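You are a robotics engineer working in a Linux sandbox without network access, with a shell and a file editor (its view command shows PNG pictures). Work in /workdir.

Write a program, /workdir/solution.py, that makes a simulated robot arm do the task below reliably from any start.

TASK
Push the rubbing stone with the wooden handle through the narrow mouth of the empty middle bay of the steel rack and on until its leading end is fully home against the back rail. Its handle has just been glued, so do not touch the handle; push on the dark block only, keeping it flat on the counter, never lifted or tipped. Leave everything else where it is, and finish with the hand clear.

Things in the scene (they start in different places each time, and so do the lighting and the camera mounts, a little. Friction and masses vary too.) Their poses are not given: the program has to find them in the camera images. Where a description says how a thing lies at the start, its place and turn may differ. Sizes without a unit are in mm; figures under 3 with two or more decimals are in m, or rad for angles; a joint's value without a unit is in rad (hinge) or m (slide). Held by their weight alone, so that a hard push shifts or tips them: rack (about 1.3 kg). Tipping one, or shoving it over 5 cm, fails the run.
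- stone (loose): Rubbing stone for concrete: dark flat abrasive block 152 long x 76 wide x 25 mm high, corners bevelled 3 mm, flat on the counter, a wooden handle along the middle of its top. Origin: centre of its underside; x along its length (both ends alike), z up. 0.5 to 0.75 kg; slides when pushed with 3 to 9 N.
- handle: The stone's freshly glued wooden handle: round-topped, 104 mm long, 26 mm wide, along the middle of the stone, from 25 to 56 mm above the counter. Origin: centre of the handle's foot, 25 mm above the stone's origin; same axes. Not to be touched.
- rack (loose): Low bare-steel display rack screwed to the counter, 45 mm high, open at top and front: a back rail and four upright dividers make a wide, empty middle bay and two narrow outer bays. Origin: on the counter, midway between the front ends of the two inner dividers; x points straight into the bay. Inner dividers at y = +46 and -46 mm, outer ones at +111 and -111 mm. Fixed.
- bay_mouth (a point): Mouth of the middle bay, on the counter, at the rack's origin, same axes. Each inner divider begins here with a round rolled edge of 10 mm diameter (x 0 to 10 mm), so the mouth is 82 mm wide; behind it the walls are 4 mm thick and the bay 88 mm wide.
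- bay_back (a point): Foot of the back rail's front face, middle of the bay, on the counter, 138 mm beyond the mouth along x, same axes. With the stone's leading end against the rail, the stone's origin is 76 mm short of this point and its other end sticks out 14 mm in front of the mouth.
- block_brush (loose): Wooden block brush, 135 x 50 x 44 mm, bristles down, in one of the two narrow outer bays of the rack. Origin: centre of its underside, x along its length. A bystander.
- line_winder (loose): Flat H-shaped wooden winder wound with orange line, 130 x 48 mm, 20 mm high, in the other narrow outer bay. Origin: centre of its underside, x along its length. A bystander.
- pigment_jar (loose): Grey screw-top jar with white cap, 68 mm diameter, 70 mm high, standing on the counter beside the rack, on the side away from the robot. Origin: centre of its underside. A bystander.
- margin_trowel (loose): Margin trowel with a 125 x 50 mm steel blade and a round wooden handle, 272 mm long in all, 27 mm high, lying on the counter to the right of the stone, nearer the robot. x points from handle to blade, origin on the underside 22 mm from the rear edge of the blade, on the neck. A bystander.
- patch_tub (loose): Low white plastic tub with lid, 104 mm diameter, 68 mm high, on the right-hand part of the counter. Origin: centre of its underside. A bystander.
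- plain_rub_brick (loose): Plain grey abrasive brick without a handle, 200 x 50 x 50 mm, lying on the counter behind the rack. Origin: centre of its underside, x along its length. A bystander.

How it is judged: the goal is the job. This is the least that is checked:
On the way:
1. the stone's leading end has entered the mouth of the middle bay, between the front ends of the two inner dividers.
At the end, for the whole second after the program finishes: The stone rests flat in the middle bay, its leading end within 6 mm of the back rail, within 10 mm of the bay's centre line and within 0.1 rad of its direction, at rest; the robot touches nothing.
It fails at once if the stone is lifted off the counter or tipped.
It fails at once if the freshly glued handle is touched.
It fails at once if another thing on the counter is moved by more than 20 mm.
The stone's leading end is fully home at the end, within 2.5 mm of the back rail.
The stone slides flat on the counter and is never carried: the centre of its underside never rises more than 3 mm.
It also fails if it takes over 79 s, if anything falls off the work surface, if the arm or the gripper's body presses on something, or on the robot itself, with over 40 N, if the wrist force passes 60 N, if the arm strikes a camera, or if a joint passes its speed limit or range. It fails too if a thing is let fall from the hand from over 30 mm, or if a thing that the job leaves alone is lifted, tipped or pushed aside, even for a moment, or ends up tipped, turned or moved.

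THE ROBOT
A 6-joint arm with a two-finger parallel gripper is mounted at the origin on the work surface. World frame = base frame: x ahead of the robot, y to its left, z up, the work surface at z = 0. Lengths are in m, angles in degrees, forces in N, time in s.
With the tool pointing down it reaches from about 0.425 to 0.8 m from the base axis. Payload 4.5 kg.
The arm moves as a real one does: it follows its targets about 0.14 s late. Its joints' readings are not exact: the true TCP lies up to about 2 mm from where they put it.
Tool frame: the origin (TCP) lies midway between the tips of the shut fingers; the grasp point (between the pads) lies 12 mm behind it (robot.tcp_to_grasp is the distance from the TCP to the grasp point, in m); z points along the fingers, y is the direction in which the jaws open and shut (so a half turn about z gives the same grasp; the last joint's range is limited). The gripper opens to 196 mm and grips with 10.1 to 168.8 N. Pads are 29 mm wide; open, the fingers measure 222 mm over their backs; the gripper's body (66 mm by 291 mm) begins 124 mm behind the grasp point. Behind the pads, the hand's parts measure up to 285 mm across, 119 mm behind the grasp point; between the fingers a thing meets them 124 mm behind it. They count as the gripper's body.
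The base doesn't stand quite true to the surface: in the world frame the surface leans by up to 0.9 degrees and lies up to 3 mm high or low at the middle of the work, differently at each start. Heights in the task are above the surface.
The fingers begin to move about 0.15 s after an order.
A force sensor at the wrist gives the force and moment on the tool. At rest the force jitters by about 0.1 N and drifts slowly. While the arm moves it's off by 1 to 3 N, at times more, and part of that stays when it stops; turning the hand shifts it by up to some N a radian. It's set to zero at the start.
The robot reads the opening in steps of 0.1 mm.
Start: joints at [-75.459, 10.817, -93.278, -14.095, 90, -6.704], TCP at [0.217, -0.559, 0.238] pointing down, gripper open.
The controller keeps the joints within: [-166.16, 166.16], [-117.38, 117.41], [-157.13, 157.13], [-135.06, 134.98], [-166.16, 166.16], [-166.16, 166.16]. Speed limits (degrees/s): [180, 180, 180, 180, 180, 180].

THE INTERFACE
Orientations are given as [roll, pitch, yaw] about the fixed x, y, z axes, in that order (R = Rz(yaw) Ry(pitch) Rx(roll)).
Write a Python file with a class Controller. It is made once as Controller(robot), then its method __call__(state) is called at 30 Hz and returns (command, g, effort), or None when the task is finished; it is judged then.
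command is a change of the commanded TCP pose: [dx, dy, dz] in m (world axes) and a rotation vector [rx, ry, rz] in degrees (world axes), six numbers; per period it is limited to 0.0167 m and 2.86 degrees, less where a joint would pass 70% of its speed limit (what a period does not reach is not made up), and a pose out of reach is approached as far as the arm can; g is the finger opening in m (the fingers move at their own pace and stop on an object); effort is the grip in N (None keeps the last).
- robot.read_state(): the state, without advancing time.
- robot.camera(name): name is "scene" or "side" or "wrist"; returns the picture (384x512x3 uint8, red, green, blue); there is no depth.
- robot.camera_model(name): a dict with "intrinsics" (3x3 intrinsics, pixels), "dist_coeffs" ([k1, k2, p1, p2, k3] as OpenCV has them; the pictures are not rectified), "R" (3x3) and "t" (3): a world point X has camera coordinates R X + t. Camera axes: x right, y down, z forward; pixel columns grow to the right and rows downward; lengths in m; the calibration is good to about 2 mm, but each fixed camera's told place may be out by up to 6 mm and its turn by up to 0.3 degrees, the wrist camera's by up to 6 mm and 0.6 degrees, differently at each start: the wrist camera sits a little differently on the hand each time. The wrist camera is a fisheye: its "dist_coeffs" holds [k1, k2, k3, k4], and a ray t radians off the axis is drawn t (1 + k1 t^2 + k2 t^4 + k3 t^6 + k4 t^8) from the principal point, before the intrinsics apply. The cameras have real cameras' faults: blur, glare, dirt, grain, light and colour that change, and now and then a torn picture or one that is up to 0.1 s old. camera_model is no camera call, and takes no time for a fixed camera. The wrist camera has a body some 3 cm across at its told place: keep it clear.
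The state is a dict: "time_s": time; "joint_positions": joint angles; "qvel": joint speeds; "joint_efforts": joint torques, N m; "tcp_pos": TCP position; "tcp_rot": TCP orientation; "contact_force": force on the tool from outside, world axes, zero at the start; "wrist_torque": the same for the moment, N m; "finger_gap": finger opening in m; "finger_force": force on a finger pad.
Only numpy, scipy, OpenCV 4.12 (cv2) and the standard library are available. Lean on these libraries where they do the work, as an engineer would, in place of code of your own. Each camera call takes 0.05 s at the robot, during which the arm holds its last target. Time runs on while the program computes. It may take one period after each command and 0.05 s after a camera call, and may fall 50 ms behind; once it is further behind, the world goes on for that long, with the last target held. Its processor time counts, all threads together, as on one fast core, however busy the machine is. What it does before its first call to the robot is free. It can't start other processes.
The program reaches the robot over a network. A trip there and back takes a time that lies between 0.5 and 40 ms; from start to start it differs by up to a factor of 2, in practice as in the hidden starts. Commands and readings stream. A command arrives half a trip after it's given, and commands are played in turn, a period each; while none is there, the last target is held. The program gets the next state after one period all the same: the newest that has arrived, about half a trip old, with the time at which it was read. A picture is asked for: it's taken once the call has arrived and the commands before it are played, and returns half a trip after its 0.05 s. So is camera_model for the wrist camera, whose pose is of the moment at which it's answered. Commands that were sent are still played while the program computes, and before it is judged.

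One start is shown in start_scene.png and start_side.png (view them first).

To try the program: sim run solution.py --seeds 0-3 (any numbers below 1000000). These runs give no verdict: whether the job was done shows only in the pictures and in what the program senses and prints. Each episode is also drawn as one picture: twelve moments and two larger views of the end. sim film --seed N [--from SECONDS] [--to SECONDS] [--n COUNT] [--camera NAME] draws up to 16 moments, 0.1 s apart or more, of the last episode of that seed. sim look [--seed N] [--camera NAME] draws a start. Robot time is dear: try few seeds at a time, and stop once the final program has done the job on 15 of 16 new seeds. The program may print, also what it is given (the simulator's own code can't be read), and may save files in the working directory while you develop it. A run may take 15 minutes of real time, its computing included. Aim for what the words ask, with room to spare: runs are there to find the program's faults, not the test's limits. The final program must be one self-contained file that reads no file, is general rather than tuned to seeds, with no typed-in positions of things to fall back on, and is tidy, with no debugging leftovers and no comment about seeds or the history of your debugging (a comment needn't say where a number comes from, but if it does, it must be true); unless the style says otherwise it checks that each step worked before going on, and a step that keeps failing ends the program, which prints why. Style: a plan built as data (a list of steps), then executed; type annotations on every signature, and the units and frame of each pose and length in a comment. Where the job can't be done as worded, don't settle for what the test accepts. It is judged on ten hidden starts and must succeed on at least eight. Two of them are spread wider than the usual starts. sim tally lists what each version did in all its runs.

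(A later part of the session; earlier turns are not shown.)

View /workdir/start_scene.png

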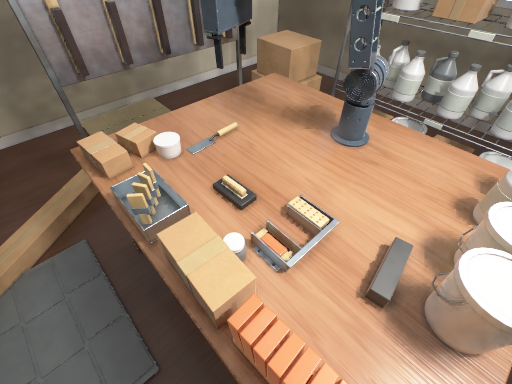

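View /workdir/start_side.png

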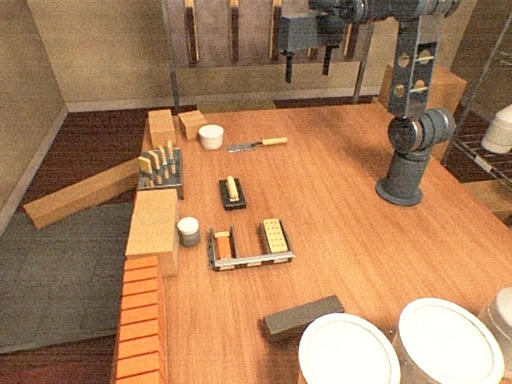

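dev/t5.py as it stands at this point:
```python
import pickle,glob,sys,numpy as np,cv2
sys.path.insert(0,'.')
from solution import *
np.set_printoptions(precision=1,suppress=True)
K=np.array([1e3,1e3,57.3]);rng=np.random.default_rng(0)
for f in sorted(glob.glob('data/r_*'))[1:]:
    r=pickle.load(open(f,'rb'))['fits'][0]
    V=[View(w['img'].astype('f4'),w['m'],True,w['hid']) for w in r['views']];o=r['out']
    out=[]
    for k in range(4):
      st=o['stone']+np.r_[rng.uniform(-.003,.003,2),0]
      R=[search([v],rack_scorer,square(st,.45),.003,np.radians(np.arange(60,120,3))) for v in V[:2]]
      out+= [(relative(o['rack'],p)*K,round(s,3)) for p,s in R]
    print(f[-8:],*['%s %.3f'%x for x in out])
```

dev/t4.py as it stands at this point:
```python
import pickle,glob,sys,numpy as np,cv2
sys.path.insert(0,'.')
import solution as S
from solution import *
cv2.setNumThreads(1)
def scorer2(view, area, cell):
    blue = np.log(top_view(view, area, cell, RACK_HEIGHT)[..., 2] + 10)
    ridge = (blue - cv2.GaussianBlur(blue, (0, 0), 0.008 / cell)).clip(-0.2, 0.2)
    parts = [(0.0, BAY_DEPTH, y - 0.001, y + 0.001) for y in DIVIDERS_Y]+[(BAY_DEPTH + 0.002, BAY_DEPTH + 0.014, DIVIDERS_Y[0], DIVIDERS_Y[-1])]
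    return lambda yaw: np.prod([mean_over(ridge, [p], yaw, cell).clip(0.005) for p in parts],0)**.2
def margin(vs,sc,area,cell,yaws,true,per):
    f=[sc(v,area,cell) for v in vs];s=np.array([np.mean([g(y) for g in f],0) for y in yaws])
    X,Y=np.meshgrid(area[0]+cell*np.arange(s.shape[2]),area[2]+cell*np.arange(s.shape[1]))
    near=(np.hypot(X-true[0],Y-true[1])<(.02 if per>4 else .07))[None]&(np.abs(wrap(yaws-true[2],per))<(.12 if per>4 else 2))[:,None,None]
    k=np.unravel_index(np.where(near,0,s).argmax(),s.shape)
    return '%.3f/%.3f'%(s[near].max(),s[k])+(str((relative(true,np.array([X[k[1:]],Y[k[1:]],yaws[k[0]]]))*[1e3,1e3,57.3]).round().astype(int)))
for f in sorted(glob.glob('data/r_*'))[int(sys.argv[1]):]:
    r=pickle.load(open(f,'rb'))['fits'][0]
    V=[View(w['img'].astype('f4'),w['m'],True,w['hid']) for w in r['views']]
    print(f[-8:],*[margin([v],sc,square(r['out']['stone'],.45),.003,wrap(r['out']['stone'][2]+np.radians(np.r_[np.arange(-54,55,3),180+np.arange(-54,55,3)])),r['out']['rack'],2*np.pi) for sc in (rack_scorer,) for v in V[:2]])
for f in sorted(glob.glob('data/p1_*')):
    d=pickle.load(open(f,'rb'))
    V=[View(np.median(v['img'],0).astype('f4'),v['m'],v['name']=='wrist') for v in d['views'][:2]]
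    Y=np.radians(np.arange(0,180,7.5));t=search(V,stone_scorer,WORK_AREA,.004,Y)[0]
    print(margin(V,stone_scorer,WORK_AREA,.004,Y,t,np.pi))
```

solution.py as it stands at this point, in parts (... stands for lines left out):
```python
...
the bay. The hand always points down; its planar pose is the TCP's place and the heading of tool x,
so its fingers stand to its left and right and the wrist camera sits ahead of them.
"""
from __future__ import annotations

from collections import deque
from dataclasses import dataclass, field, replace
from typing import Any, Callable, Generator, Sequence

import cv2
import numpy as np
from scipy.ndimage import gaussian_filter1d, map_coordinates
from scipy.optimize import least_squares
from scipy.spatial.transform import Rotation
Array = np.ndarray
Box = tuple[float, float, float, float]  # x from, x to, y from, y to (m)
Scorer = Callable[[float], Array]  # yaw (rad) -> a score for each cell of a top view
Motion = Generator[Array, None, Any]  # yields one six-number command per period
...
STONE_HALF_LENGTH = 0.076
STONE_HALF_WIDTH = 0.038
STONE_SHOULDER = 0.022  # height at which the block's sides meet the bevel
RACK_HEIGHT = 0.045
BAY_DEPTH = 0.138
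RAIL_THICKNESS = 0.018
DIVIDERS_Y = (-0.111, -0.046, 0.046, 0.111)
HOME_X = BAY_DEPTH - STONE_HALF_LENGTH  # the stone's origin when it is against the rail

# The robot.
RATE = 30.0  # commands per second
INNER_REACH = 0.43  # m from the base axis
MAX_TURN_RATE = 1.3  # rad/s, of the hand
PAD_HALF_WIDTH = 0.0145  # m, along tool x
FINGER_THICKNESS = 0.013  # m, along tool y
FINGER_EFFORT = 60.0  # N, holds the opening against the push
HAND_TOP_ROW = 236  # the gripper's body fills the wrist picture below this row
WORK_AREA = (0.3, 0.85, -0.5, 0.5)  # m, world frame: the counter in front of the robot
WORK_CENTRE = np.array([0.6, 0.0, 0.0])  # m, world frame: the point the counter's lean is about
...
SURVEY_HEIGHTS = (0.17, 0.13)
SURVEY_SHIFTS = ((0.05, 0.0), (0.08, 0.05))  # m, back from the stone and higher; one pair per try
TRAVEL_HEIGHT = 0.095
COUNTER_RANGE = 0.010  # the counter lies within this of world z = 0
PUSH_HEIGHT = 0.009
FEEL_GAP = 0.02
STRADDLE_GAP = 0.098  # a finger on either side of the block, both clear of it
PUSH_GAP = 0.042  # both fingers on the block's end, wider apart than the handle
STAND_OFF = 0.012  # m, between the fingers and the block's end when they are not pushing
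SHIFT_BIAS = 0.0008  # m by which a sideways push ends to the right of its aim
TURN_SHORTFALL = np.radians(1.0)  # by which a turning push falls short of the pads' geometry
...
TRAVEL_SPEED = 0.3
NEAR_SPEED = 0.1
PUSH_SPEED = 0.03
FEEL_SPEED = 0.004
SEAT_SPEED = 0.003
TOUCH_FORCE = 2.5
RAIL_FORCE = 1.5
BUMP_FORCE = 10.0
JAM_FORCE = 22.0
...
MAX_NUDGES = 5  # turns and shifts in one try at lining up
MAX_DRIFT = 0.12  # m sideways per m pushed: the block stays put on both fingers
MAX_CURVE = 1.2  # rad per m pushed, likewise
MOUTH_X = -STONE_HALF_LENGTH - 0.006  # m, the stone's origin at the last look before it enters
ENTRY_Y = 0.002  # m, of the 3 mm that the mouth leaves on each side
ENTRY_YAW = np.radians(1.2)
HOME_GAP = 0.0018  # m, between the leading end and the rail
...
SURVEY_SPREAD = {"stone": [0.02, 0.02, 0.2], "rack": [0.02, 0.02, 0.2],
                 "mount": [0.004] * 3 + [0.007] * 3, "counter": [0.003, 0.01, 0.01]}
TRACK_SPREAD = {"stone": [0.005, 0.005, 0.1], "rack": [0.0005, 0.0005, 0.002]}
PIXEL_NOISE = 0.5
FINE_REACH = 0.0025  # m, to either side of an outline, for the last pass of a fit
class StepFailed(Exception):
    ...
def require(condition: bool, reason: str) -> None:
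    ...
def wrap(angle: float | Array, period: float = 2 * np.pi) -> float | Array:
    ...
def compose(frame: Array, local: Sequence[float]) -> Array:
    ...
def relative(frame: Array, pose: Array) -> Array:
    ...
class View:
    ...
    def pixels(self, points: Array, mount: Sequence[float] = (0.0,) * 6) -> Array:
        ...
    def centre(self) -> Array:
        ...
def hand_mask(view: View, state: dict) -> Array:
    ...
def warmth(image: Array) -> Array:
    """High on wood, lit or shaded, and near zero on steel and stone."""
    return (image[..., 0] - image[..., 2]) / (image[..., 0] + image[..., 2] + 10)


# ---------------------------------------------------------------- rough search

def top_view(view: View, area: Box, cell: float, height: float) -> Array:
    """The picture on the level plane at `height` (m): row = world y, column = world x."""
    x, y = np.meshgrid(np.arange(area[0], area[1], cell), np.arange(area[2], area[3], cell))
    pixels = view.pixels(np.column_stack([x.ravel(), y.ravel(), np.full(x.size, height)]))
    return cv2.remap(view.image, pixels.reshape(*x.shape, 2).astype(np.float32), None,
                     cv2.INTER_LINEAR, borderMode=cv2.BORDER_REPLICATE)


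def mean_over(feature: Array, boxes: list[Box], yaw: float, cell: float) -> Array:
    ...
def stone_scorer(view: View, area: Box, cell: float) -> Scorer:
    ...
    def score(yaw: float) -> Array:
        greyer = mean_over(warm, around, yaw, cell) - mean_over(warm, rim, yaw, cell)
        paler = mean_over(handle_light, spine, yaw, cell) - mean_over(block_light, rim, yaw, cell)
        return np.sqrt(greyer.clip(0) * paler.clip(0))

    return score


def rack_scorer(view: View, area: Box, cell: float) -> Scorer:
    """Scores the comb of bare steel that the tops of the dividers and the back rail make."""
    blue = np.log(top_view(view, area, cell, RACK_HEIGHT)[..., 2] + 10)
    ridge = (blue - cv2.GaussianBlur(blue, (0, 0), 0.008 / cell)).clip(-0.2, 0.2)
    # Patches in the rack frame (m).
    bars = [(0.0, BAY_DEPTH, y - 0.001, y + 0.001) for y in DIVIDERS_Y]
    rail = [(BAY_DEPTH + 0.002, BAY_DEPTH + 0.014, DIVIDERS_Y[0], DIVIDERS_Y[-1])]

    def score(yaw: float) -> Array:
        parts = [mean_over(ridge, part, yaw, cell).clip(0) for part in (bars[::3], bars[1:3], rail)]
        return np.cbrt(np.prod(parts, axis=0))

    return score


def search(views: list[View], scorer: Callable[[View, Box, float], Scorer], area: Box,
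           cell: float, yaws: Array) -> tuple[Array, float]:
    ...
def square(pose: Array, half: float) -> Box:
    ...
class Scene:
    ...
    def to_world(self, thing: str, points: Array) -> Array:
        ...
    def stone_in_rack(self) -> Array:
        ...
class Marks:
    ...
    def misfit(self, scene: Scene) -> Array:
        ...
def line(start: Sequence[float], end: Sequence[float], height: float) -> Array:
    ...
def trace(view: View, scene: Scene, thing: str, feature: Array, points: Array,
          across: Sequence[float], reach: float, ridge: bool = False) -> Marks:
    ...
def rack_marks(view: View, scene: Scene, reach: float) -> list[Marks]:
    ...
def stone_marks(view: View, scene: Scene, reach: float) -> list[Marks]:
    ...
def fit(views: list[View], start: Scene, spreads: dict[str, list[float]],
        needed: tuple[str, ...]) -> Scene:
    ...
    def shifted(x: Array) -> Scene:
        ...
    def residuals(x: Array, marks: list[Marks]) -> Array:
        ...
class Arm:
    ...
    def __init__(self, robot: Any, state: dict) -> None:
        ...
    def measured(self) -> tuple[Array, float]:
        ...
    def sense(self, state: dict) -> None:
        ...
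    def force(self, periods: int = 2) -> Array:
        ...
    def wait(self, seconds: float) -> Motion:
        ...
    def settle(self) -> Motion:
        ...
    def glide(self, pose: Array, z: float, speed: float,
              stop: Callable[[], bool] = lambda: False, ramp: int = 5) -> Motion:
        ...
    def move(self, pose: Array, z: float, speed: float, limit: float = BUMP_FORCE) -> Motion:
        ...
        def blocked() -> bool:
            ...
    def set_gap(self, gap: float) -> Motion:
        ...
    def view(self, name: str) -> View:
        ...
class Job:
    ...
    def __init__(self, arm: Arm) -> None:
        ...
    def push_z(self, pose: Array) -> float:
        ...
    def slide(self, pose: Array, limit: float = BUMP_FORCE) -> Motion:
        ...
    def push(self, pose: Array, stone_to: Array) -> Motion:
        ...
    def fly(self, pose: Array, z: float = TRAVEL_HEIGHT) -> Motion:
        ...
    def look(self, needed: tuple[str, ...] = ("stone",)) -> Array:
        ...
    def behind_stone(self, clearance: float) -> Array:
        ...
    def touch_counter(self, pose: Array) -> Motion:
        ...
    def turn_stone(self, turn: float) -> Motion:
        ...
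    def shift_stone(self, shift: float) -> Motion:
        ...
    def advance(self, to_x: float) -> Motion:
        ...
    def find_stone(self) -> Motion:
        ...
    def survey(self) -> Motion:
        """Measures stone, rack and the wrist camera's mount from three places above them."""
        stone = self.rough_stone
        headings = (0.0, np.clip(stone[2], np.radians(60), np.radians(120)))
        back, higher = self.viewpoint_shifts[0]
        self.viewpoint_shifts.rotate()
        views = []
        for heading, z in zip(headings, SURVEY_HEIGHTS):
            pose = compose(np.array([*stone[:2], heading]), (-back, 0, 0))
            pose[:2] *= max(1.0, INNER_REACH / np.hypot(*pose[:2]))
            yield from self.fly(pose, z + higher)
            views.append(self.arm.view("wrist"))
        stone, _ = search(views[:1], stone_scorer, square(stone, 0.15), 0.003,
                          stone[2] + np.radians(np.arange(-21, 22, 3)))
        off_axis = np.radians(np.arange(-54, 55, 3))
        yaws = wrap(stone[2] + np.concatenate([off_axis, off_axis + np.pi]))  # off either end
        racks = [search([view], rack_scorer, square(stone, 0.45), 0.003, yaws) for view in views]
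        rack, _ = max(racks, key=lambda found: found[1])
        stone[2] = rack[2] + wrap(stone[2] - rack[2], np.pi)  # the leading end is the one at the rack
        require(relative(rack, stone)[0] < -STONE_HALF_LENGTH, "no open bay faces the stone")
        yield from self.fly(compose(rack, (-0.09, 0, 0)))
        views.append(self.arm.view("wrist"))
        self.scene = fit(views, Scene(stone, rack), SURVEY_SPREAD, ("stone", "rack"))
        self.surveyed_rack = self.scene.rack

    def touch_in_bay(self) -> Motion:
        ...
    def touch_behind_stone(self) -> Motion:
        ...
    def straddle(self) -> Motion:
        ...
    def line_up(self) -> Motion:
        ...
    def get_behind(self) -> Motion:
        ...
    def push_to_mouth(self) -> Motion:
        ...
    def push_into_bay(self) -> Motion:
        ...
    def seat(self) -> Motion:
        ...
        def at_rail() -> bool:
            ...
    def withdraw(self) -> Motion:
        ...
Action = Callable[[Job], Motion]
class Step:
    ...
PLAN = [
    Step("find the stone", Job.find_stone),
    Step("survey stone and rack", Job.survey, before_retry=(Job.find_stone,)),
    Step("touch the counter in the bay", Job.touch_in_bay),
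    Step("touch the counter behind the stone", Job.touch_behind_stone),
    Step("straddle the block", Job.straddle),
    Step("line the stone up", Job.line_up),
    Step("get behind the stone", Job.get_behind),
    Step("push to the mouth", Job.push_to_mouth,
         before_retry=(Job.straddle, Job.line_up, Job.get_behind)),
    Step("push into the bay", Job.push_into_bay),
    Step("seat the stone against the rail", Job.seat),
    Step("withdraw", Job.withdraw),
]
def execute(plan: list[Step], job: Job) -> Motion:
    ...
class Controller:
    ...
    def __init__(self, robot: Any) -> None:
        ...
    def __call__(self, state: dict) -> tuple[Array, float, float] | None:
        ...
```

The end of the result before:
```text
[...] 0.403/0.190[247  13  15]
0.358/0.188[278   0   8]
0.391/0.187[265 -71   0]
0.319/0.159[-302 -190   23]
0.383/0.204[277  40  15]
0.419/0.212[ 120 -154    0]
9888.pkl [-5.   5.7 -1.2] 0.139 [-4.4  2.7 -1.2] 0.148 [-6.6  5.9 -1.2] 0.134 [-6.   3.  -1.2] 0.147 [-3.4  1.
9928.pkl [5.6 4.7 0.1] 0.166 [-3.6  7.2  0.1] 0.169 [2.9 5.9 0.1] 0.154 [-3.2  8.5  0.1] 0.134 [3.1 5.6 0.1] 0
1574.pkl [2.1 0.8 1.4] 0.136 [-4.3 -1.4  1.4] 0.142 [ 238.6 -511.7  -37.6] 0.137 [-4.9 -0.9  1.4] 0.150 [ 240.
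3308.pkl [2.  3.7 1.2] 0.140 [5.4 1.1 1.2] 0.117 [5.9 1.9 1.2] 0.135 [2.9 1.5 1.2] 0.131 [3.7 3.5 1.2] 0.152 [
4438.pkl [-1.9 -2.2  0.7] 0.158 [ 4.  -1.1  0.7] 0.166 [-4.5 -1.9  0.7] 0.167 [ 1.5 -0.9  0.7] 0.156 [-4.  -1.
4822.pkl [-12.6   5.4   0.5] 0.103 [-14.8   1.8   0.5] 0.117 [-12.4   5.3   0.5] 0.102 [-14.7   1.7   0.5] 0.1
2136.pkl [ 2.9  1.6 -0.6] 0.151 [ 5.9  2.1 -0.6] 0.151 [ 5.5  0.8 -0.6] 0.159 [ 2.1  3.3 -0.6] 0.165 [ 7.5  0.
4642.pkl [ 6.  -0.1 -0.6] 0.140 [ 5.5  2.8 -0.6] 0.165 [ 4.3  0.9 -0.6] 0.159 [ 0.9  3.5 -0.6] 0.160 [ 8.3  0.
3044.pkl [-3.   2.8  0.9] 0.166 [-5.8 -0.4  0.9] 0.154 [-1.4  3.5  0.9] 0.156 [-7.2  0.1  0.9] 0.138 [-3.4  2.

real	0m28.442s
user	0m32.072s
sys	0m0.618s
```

```bash
cd /workdir; python3 - <<'E'
s=open('solution.py').read()
def rep(a,b):
    global s
    assert s.count(a)==1,(s.count(a),a)
    s=s.replace(a,b)
rep('''def rack_scorer(view: View, area: Box, cell: float) -> Scorer:
    """Scores the comb of bare steel that the tops of the dividers and the back rail make."""
''','''def rack_scorer(stone: Array, view: View, area: Box, cell: float) -> Scorer:
    """Scores the steel comb of dividers and rail, where it opens towards the stone's planar pose."""
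    x, y = grid_cells(area, cell)
    to_x, to_y = (stone[0] - x).astype(np.float32), (stone[1] - y).astype(np.float32)
''')
rep('''        return np.cbrt(np.prod(parts, axis=0))
''','''        c, s = float(np.cos(yaw)), float(np.sin(yaw))
        ahead, aside = -(c * to_x + s * to_y), np.abs(c * to_y - s * to_x)  # m, of the mouth
        facing = (ahead > STONE_HALF_LENGTH) & (ahead < MAX_RUN_UP) & (aside < DIVIDERS_Y[-1])
        return np.cbrt(np.prod(parts, axis=0)) * facing
''')
rep('''def top_view(''','''def grid_cells(area: Box, cell: float) -> Sequence[Array]:
    """World x and y (m) of cells `cell` m apart: rows run along y, columns along x."""
    return np.meshgrid(np.arange(area[0], area[1], cell), np.arange(area[2], area[3], cell))


def top_view(''')
rep('''    """The picture on the level plane at `height` (m): row = world y, column = world x."""
    x, y = np.meshgrid(np.arange(area[0], area[1], cell), np.arange(area[2], area[3], cell))
''','''    """The picture resampled on the area's cells, on the level plane at world z = `height` (m)."""
    x, y = grid_cells(area, cell)
''')
rep("HOME_X = BAY","MAX_RUN_UP = 0.3  # the bay's mouth is sought up to this far from the stone's origin\nHOME_X = BAY")
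rep("from typing","from functools import partial\nfrom typing")
i=s.index("        off_axis = np.radians");j=s.index("        self.scene = fit(views, Scene(stone, rack)")
s=s[:i]+'''        scorer, area = partial(rack_scorer, stone), square(stone, MAX_RUN_UP + BAY_DEPTH)
        off_axis = np.radians(np.arange(-54, 55, 3))
        yaws = wrap(stone[2] + np.concatenate([off_axis, off_axis + np.pi]))  # off either end
        rack, score = max((search([view], scorer, area, 0.003, yaws) for view in views),
                          key=lambda found: found[1])
        require(score > 0.05, "no open bay faces the stone")
        yield from self.fly(compose(rack, (-0.09, 0, 0)))
        views.append(self.arm.view("wrist"))
        rack, _ = search(views[-1:], scorer, square(rack, 0.25), 0.002,
                         rack[2] + np.radians(np.arange(-6, 7, 2)))
        stone[2] = rack[2] + wrap(stone[2] - rack[2], np.pi)  # the leading end is the one at the rack
'''+s[j:]
open('solution.py','w').write(s)
s=open('dev/t4.py').read()
s=s.replace("(rack_scorer,) for v in V[:2]","(partial(rack_scorer,r['out']['stone']),) for v in V").replace(",.45)",",.438)")
s=s[:s.index("for f in sorted(glob.glob('data/p1")]
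open('dev/t4.py','w').write(s)
E
python3 dev/t4.py 0; cat > dev/t5.py <<'E'
import pickle,glob,sys,numpy as np,cv2,time
sys.path.insert(0,'.')
from solution import *
cv2.setNumThreads(1)
np.set_printoptions(precision=1,suppress=True)
K=np.array([1e3,1e3,57.3]);rng=np.random.default_rng(0)
for f in sorted(glob.glob('data/r_*'))[1:]:
    r=pickle.load(open(f,'rb'))['fits'][0];o=r['out'];out=[]
    for k in range(3):
      deg=lambda im: im if k==0 else (cv2.GaussianBlur(im,(0,0),.5*k)*(.6,1.4)[k-1]+rng.normal(0,3,im.shape)).clip(0,255).astype('f4')
      V=[View(deg(w['img'].astype('f4')),w['m'],True,w['hid']) for w in r['views']]
      t=time.time()
      st,_=search(V[:1],stone_scorer,square(o['stone']+np.r_[rng.uniform(-.01,.01,2),0],.15),.003,o['stone'][2]+np.radians(np.arange(-20,22,3)))
      sc=partial(rack_scorer,st);oa=np.radians(np.arange(-54,55,3))
      rk,s=max((search([v],sc,square(st,.438),.003,wrap(st[2]+np.r_[oa,oa+np.pi])) for v in V[:2]),key=lambda f:f[1])
      r2,_=search(V[2:],sc,square(rk,.25),.002,rk[2]+np.radians(np.arange(-6,7,2)))
      try: F=fit(V,Scene(st,r2),SURVEY_SPREAD,('stone','rack'));e=relative(o['rack'],F.rack)*K
      except StepFailed as x: e=str(x)
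      out.append('%.2f %s %s %s|'%(s,relative(o['rack'],rk)*K,relative(o['rack'],r2)*K,e))
    print(f[-8:],*out,'%.1f'%(time.time()-t))
E
python3 dev/t5.py
```

```text
3160.pkl 0.133/0.100[  7 -59   1] 0.159/0.097[-3 74  1] 0.000/0.058[-28   9   1]
9888.pkl 0.130/0.083[ -3 -63   2] 0.139/0.080[-3 68 -1] 0.133/0.073[ -2 -69   2]
9928.pkl 0.165/0.086[ 5 71  0] 0.166/0.082[ -3 -59   0] 0.143/0.088[ -3 -59   0]
1574.pkl 0.132/0.092[  2 -67   2] 0.154/0.095[ -4 -63  -1] 0.156/0.091[  2 -67   2]
3308.pkl 0.142/0.093[  5 -62   0] 0.112/0.083[ 4 68  0] 0.138/0.089[  5 -65   0]
4438.pkl 0.151/0.086[-5 62  1] 0.132/0.091[  5 -67   1] 0.159/0.080[ 1 63  1]
4822.pkl 0.113/0.076[-11  71   0] 0.125/0.081[-13  67   0] 0.122/0.071[-5 47  0]
2136.pkl 0.145/0.093[  5 -64  -1] 0.144/0.095[  1 -62  -1] 0.152/0.106[  4 -61  -1]
4642.pkl 0.145/0.093[  5 -64  -1] 0.144/0.095[  1 -62  -1] 0.152/0.106[  4 -61  -1]
3044.pkl 0.162/0.086[-5 68  2] 0.147/0.083[-5 68 -1] 0.155/0.096[-2 65  2]
9888.pkl 0.15 [-1.9  4.3 -0.4] [-5.1 -0.4 -0.4] [ 0. -0. -0.]| 0.15 [-7.8  2.  -0.4] [-1.1 -0.8 -0.4] [-0.3  0.1 -0. ]| 0.10 [-1.6  4.1 -0.4] [-4.7 -0.6 -0.4] [ 1.9 -0.4 -0.1]| 2.2
9928.pkl 0.17 [3.  4.6 0.9] [-3.   4.3  0.9] [-0.  0. -0.]| 0.16 [4.5 5.  0.9] [-3.5  4.6  0.9] [-0.  -0.1  0. ]| 0.16 [-5.5  7.5  0.9] [-3.4  5.6  0.9] [ 0.7 -0.1 -0.1]| 2.3
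1574.pkl 0.15 [-0.4  2.8 -0.3] [-2.7  1.1 -0.3] [ 0. -0.  0.]| 0.14 [-5.7  0.8 -0.3] [ 0.5  2.  -0.3] [-0.3  0.1 -0. ]| 0.17 [-0.6  2.  -0.3] [-0.6  2.  -0.3] [-0.1 -0.3 -0.1]| 2.2
3308.pkl 0.13 [7.3 1.6 1.4] [3.4 1.1 1.4] [0. 0. 0.]| 0.14 [5.2 1.8 1.4] [1.2 1.3 1.4] [ 0.1 -0.2 -0. ]| 0.14 [5.9 2.4 1.4] [4.2 0.2 1.4] [-0.2  0.4  0.1]| 2.3
4438.pkl 0.15 [-2.6  0.3 -0.7] [ 1.7 -1.  -0.7] [ 0. -0. -0.]| 0.15 [ 4.7 -0.2 -0.7] [ 2.8 -0.5 -0.7] [-0.1  0.1 -0. ]| 0.12 [ 2.3  1.5 -0.7] [ 1.  -2.8  1.3] [ 1.1  0.3 -0.2]| 2.3
4822.pkl 0.13 [-12.3   0.8   0.7] [-7.5 -2.2  0.7] [0. 0. 0.]| 0.12 [-12.2  -0.9   0.7] [-5.4 -3.5  0.7] [-0.  -0.1 -0. ]| 0.13 [-10.5   4.8   0.7] [-6.9 -2.6  0.7] [ 0.1 -0.2 -0. ]| 2.1
2136.pkl 0.17 [ 3.2  2.6 -0.1] [ 3.2  2.6 -0.1] [-0.  0. -0.]| 0.16 [ 2.3  1.8 -0.1] [ 6.3  2.4 -0.1] [-0.1  0.2  0. ]| 0.17 [ 1.5  2.3 -0.1] [ 3.5  2.6 -0.1] [-0.3  0.2  0. ]| 2.3
4642.pkl 0.16 [ 6.1  2.  -0.1] [ 6.1  2.  -0.1] [-0.  0.  0.]| 0.17 [ 2.   2.2 -0.1] [ 4.   2.5 -0.1] [-0.4  0.2 -0. ]| 0.17 [ 0.8  3.1 -0.1] [ 7.   2.  -0.1] [-0.3  0.2  0. ]| 2.3
3044.pkl 0.15 [-2.8 -0.5 -0.4] [-1.   1.6 -0.4] [-0. -0. -0.]| 0.15 [-5.4 -0.3 -0.4] [-3.6  1.8 -0.4] [ 0.1 -0.  -0. ]| 0.16 [-3.9  4.7 -0.4] [-1.6  0.9 -0.4] [ 0.1 -0.1 -0. ]| 2.3
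```

```bash
cd /workdir; sim run solution.py --seeds 200-203 | grep -v drawn
```

```text
seed 200: ran (49.42 s, 3.01 s of it while the program computed)
  peaks (forces smoothed over 0.04 s; joint_speed as a share of its limit): {'wrist_N': 13.14, 'joint_speed': 0.42}
  printed:
    Seated (rail felt): gap -0.7 mm, -0.2 mm and -0.4 degrees off the centre line; the rack is 0.3 mm from where it was surveyed.
    Done: the stone is home against the back rail.
seed 201: ran (53.32 s, 3.02 s of it while the program computed)
  peaks (forces smoothed over 0.04 s; joint_speed as a share of its limit): {'wrist_N': 12.88, 'joint_speed': 0.42}
  printed:
    Seated (rail felt): gap -0.4 mm, 0.0 mm and 0.1 degrees off the centre line; the rack is 0.3 mm from where it was surveyed.
    Done: the stone is home against the back rail.
seed 202: ran (54.76 s, 3.09 s of it while the program computed)
  peaks (forces smoothed over 0.04 s; joint_speed as a share of its limit): {'wrist_N': 20.24, 'joint_speed': 0.43}
  printed:
    Seated (rail felt): gap 0.2 mm, 0.6 mm and 0.4 degrees off the centre line; the rack is 0.3 mm from where it was surveyed.
    Done: the stone is home against the back rail.
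seed 203: ran (52.3 s, 3.14 s of it while the program computed)
  peaks (forces smoothed over 0.04 s; joint_speed as a share of its limit): {'wrist_N': 13.11, 'joint_speed': 0.42}
  printed:
    Seated (rail felt): gap -0.2 mm, -0.0 mm and 0.1 degrees off the centre line; the rack is 0.2 mm from where it was surveyed.
    Done: the stone is home against the back rail.
4 run
```

```bash
cd /workdir; sim run solution.py --seeds 204-209 | grep -v drawn
```

```text
seed 204: ran (54.14 s, 3.25 s of it while the program computed)
  peaks (forces smoothed over 0.04 s; joint_speed as a share of its limit): {'wrist_N': 15.08, 'joint_speed': 0.42}
  printed:
    Seated (rail felt): gap 0.2 mm, 0.6 mm and 0.5 degrees off the centre line; the rack is 0.2 mm from where it was surveyed.
    Done: the stone is home against the back rail.
seed 205: ran (53.37 s, 3.15 s of it while the program computed)
  peaks (forces smoothed over 0.04 s; joint_speed as a share of its limit): {'wrist_N': 11.68, 'joint_speed': 0.42}
  printed:
    Seated (rail felt): gap -0.2 mm, -0.5 mm and -0.5 degrees off the centre line; the rack is 0.1 mm from where it was surveyed.
    Done: the stone is home against the back rail.
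seed 206: ran (53.11 s, 3.07 s of it while the program computed)
  peaks (forces smoothed over 0.04 s; joint_speed as a share of its limit): {'wrist_N': 12.71, 'joint_speed': 0.42}
  printed:
    Seated (rail felt): gap -0.3 mm, -0.3 mm and -0.5 degrees off the centre line; the rack is 0.3 mm from where it was surveyed.
    Done: the stone is home against the back rail.
seed 207: ran (47.28 s, 3.1 s of it while the program computed)
  peaks (forces smoothed over 0.04 s; joint_speed as a share of its limit): {'wrist_N': 14.11, 'joint_speed': 0.43}
  printed:
    Seated (rail felt): gap -0.5 mm, -1.0 mm and -0.5 degrees off the centre line; the rack is 0.4 mm from where it was surveyed.
    Done: the stone is home against the back rail.
seed 208: ran (52.79 s, 2.9 s of it while the program computed)
  peaks (forces smoothed over 0.04 s; joint_speed as a share of its limit): {'wrist_N': 12.3, 'joint_speed': 0.42}
  printed:
    Seated (rail felt): gap 0.0 mm, 0.1 mm and -0.1 degrees off the centre line; the rack is 0.4 mm from where it was surveyed.
    Done: the stone is home against the back rail.
seed 209: ran (51.43 s, 2.42 s of it while the program computed)
  peaks (forces smoothed over 0.04 s; joint_speed as a share of its limit): {'wrist_N': 16.57, 'joint_speed': 0.42}
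  printed:
    Seated (rail felt): gap 0.2 mm, 0.2 mm and 0.0 degrees off the centre line; the rack is 0.4 mm from where it was surveyed.
    Done: the stone is home against the back rail.
6 run
```

```bash
cd /workdir; sim run solution.py --seeds 210-215 | grep -v drawn; sim tally; python3 - <<'E'
import cv2,glob,numpy as np
ims=[]
for s in range(200,216):
    im=cv2.imread(glob.glob('pics/film_*_%d.png'%s)[0])[675:]
    a=cv2.resize(im[110:250,220:400],None,fx=1.6,fy=1.6,interpolation=cv2.INTER_CUBIC);b=cv2.resize(im[80:380,760:1060],(224,224))
    ims.append(np.hstack([a,b]))
cv2.imwrite('pics/t.png',np.vstack([np.hstack(ims[i:i+4]) for i in range(0,16,4)]))
E
```

View /workdir/pics/t.png

```text
seed 210: ran (48.14 s, 2.76 s of it while the program computed)
  peaks (forces smoothed over 0.04 s; joint_speed as a share of its limit): {'wrist_N': 14.15, 'joint_speed': 0.42}
  printed:
    Seated (rail felt): gap -0.3 mm, 0.3 mm and 0.3 degrees off the centre line; the rack is 0.2 mm from where it was surveyed.
    Done: the stone is home against the back rail.
seed 211: ran (54.38 s, 2.77 s of it while the program computed)
  peaks (forces smoothed over 0.04 s; joint_speed as a share of its limit): {'wrist_N': 16.43, 'joint_speed': 0.42}
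  printed:
    Seated (rail felt): gap -0.3 mm, 0.1 mm and 0.1 degrees off the centre line; the rack is 0.4 mm from where it was surveyed.
    Done: the stone is home against the back rail.
seed 212: ran (50.45 s, 3.06 s of it while the program computed)
  peaks (forces smoothed over 0.04 s; joint_speed as a share of its limit): {'wrist_N': 10.98, 'joint_speed': 0.41}
  printed:
    Seated (rail felt): gap -0.1 mm, -0.3 mm and 0.0 degrees off the centre line; the rack is 0.1 mm from where it was surveyed.
    Done: the stone is home against the back rail.
seed 213: ran (54.53 s, 3.13 s of it while the program computed)
  peaks (forces smoothed over 0.04 s; joint_speed as a share of its limit): {'wrist_N': 14.9, 'joint_speed': 0.41}
  printed:
    Seated (rail felt): gap -0.4 mm, -0.3 mm and -0.1 degrees off the centre line; the rack is 0.6 mm from where it was surveyed.
    Done: the stone is home against the back rail.
seed 214: ran (53.95 s, 2.7 s of it while the program computed)
  peaks (forces smoothed over 0.04 s; joint_speed as a share of its limit): {'wrist_N': 13.52, 'joint_speed': 0.42}
  printed:
    Seated (rail felt): gap 0.2 mm, -0.1 mm and -0.2 degrees off the centre line; the rack is 0.5 mm from where it was surveyed.
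    Done: the stone is home against the back rail.
seed 215: ran (49.72 s, 2.77 s of it while the program computed)
  peaks (forces smoothed over 0.04 s; joint_speed as a share of its limit): {'wrist_N': 12.53, 'joint_speed': 0.42}
  printed:
    Seated (rail felt): gap 0.5 mm, -0.7 mm and -0.5 degrees off the centre line; the rack is 0.4 mm from where it was surveyed.
    Done: the stone is home against the back rail.
6 run
version 1, dev/probe0.py: 1 runs, on seeds 0; peak wrist force 0 N, highest fall 0 mm, largest shift of a thing to be left alone 0 mm
version 2, dev/probe1.py: 7 runs, on seeds 0-6; peak wrist force 4 N, highest fall 0 mm, largest shift of a thing to be left alone 0 mm
version 3, dev/dbg.py: 1 runs, on seeds 1; peak wrist force 25 N, highest fall 0 mm, largest shift of a thing to be left alone 0 mm
version 4, dev/dbg.py: 1 runs, on seeds 2; peak wrist force 33 N, highest fall 0 mm, largest shift of a thing to be left alone 0 mm
version 5, dev/dbg.py: 4 runs, on seeds 7-10; peak wrist force 18 N, highest fall 0 mm, largest shift of a thing to be left alone 0 mm
version 6, dev/dbgA.py: 1 runs, on seeds 11; peak wrist force 16 N, highest fall 0 mm, largest shift of a thing to be left alone 0 mm
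version 7, dev/dbgB.py: 1 runs, on seeds 12; peak wrist force 13 N, highest fall 0 mm, largest shift of a thing to be left alone 0 mm
version 8, dev/dbgB.py: 1 runs, on seeds 12; peak wrist force 13 N, highest fall 0 mm, largest shift of a thing to be left alone 0 mm
version 9, solution.py: 10 runs, on seeds 100-109; peak wrist force 21 N, highest fall 0 mm, largest shift of a thing to be left alone 0 mm
version 10, dev/dbgS.py: 1 runs, on seeds 108; peak wrist force 3 N, highest fall 0 mm, largest shift of a thing to be left alone 0 mm
version 11, solution.py as it stands: 16 runs, on seeds 200-215; peak wrist force 20 N, highest fall 0 mm, largest shift of a thing to be left alone 0 mm
```

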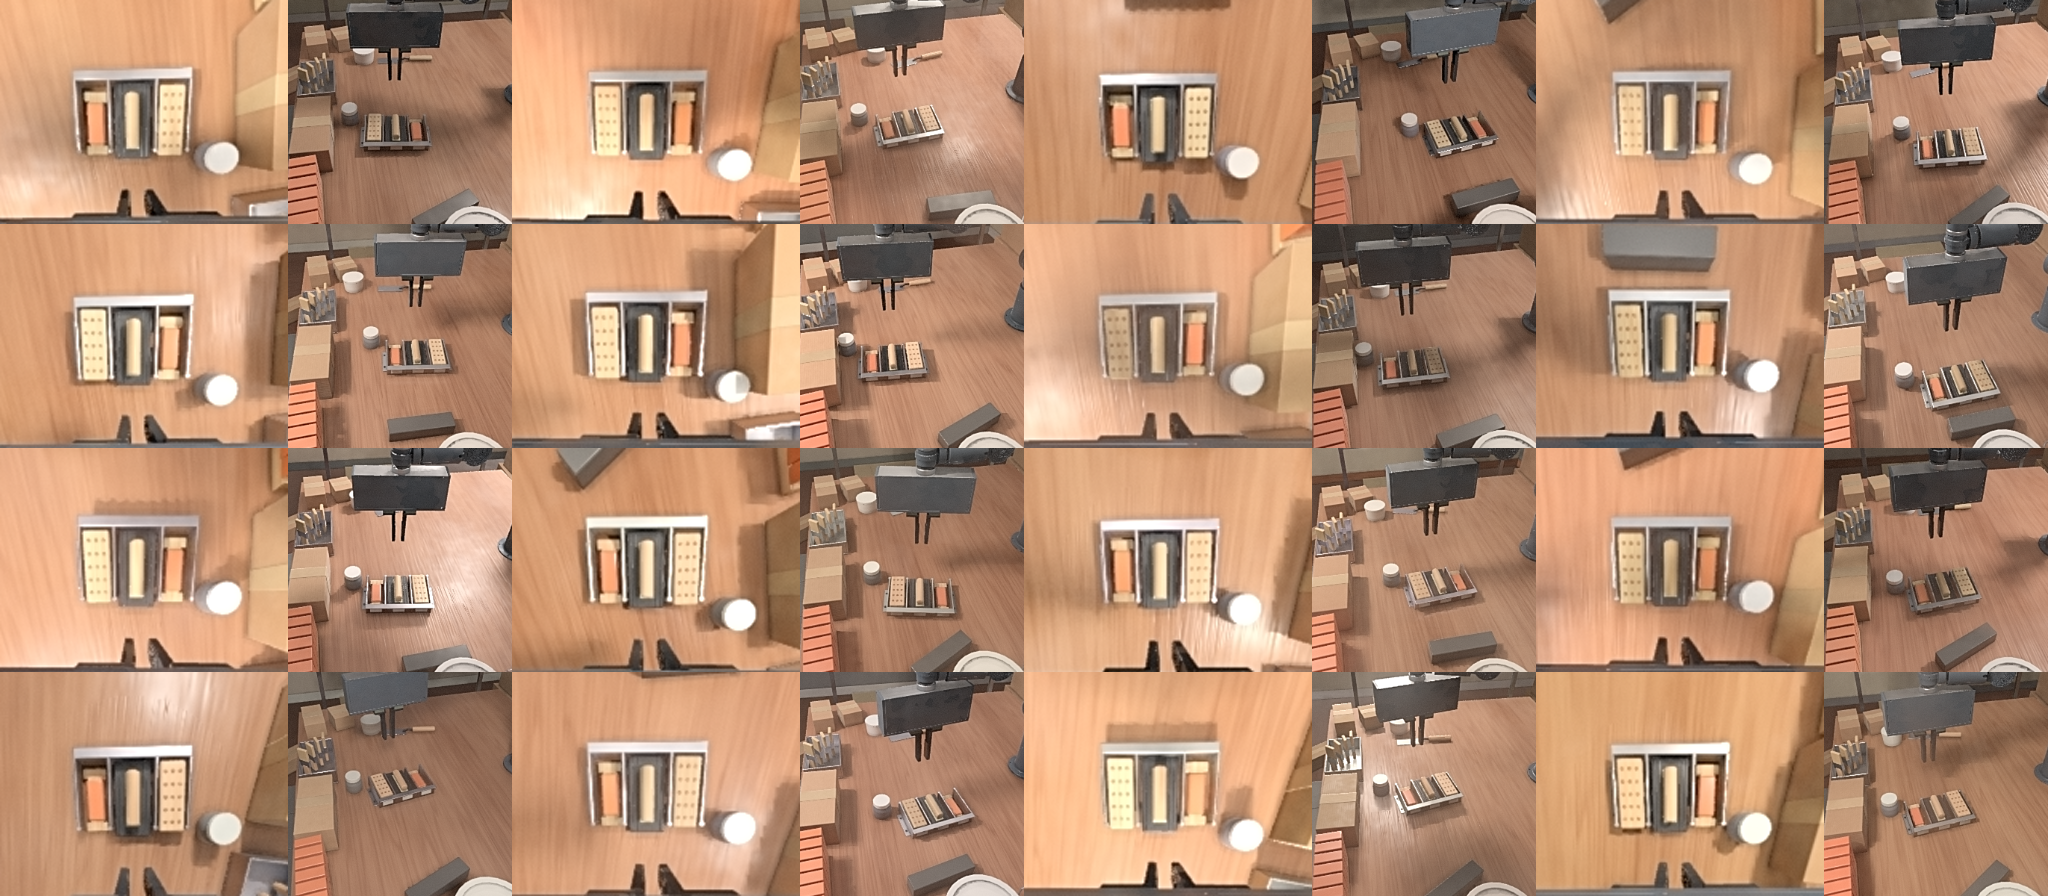

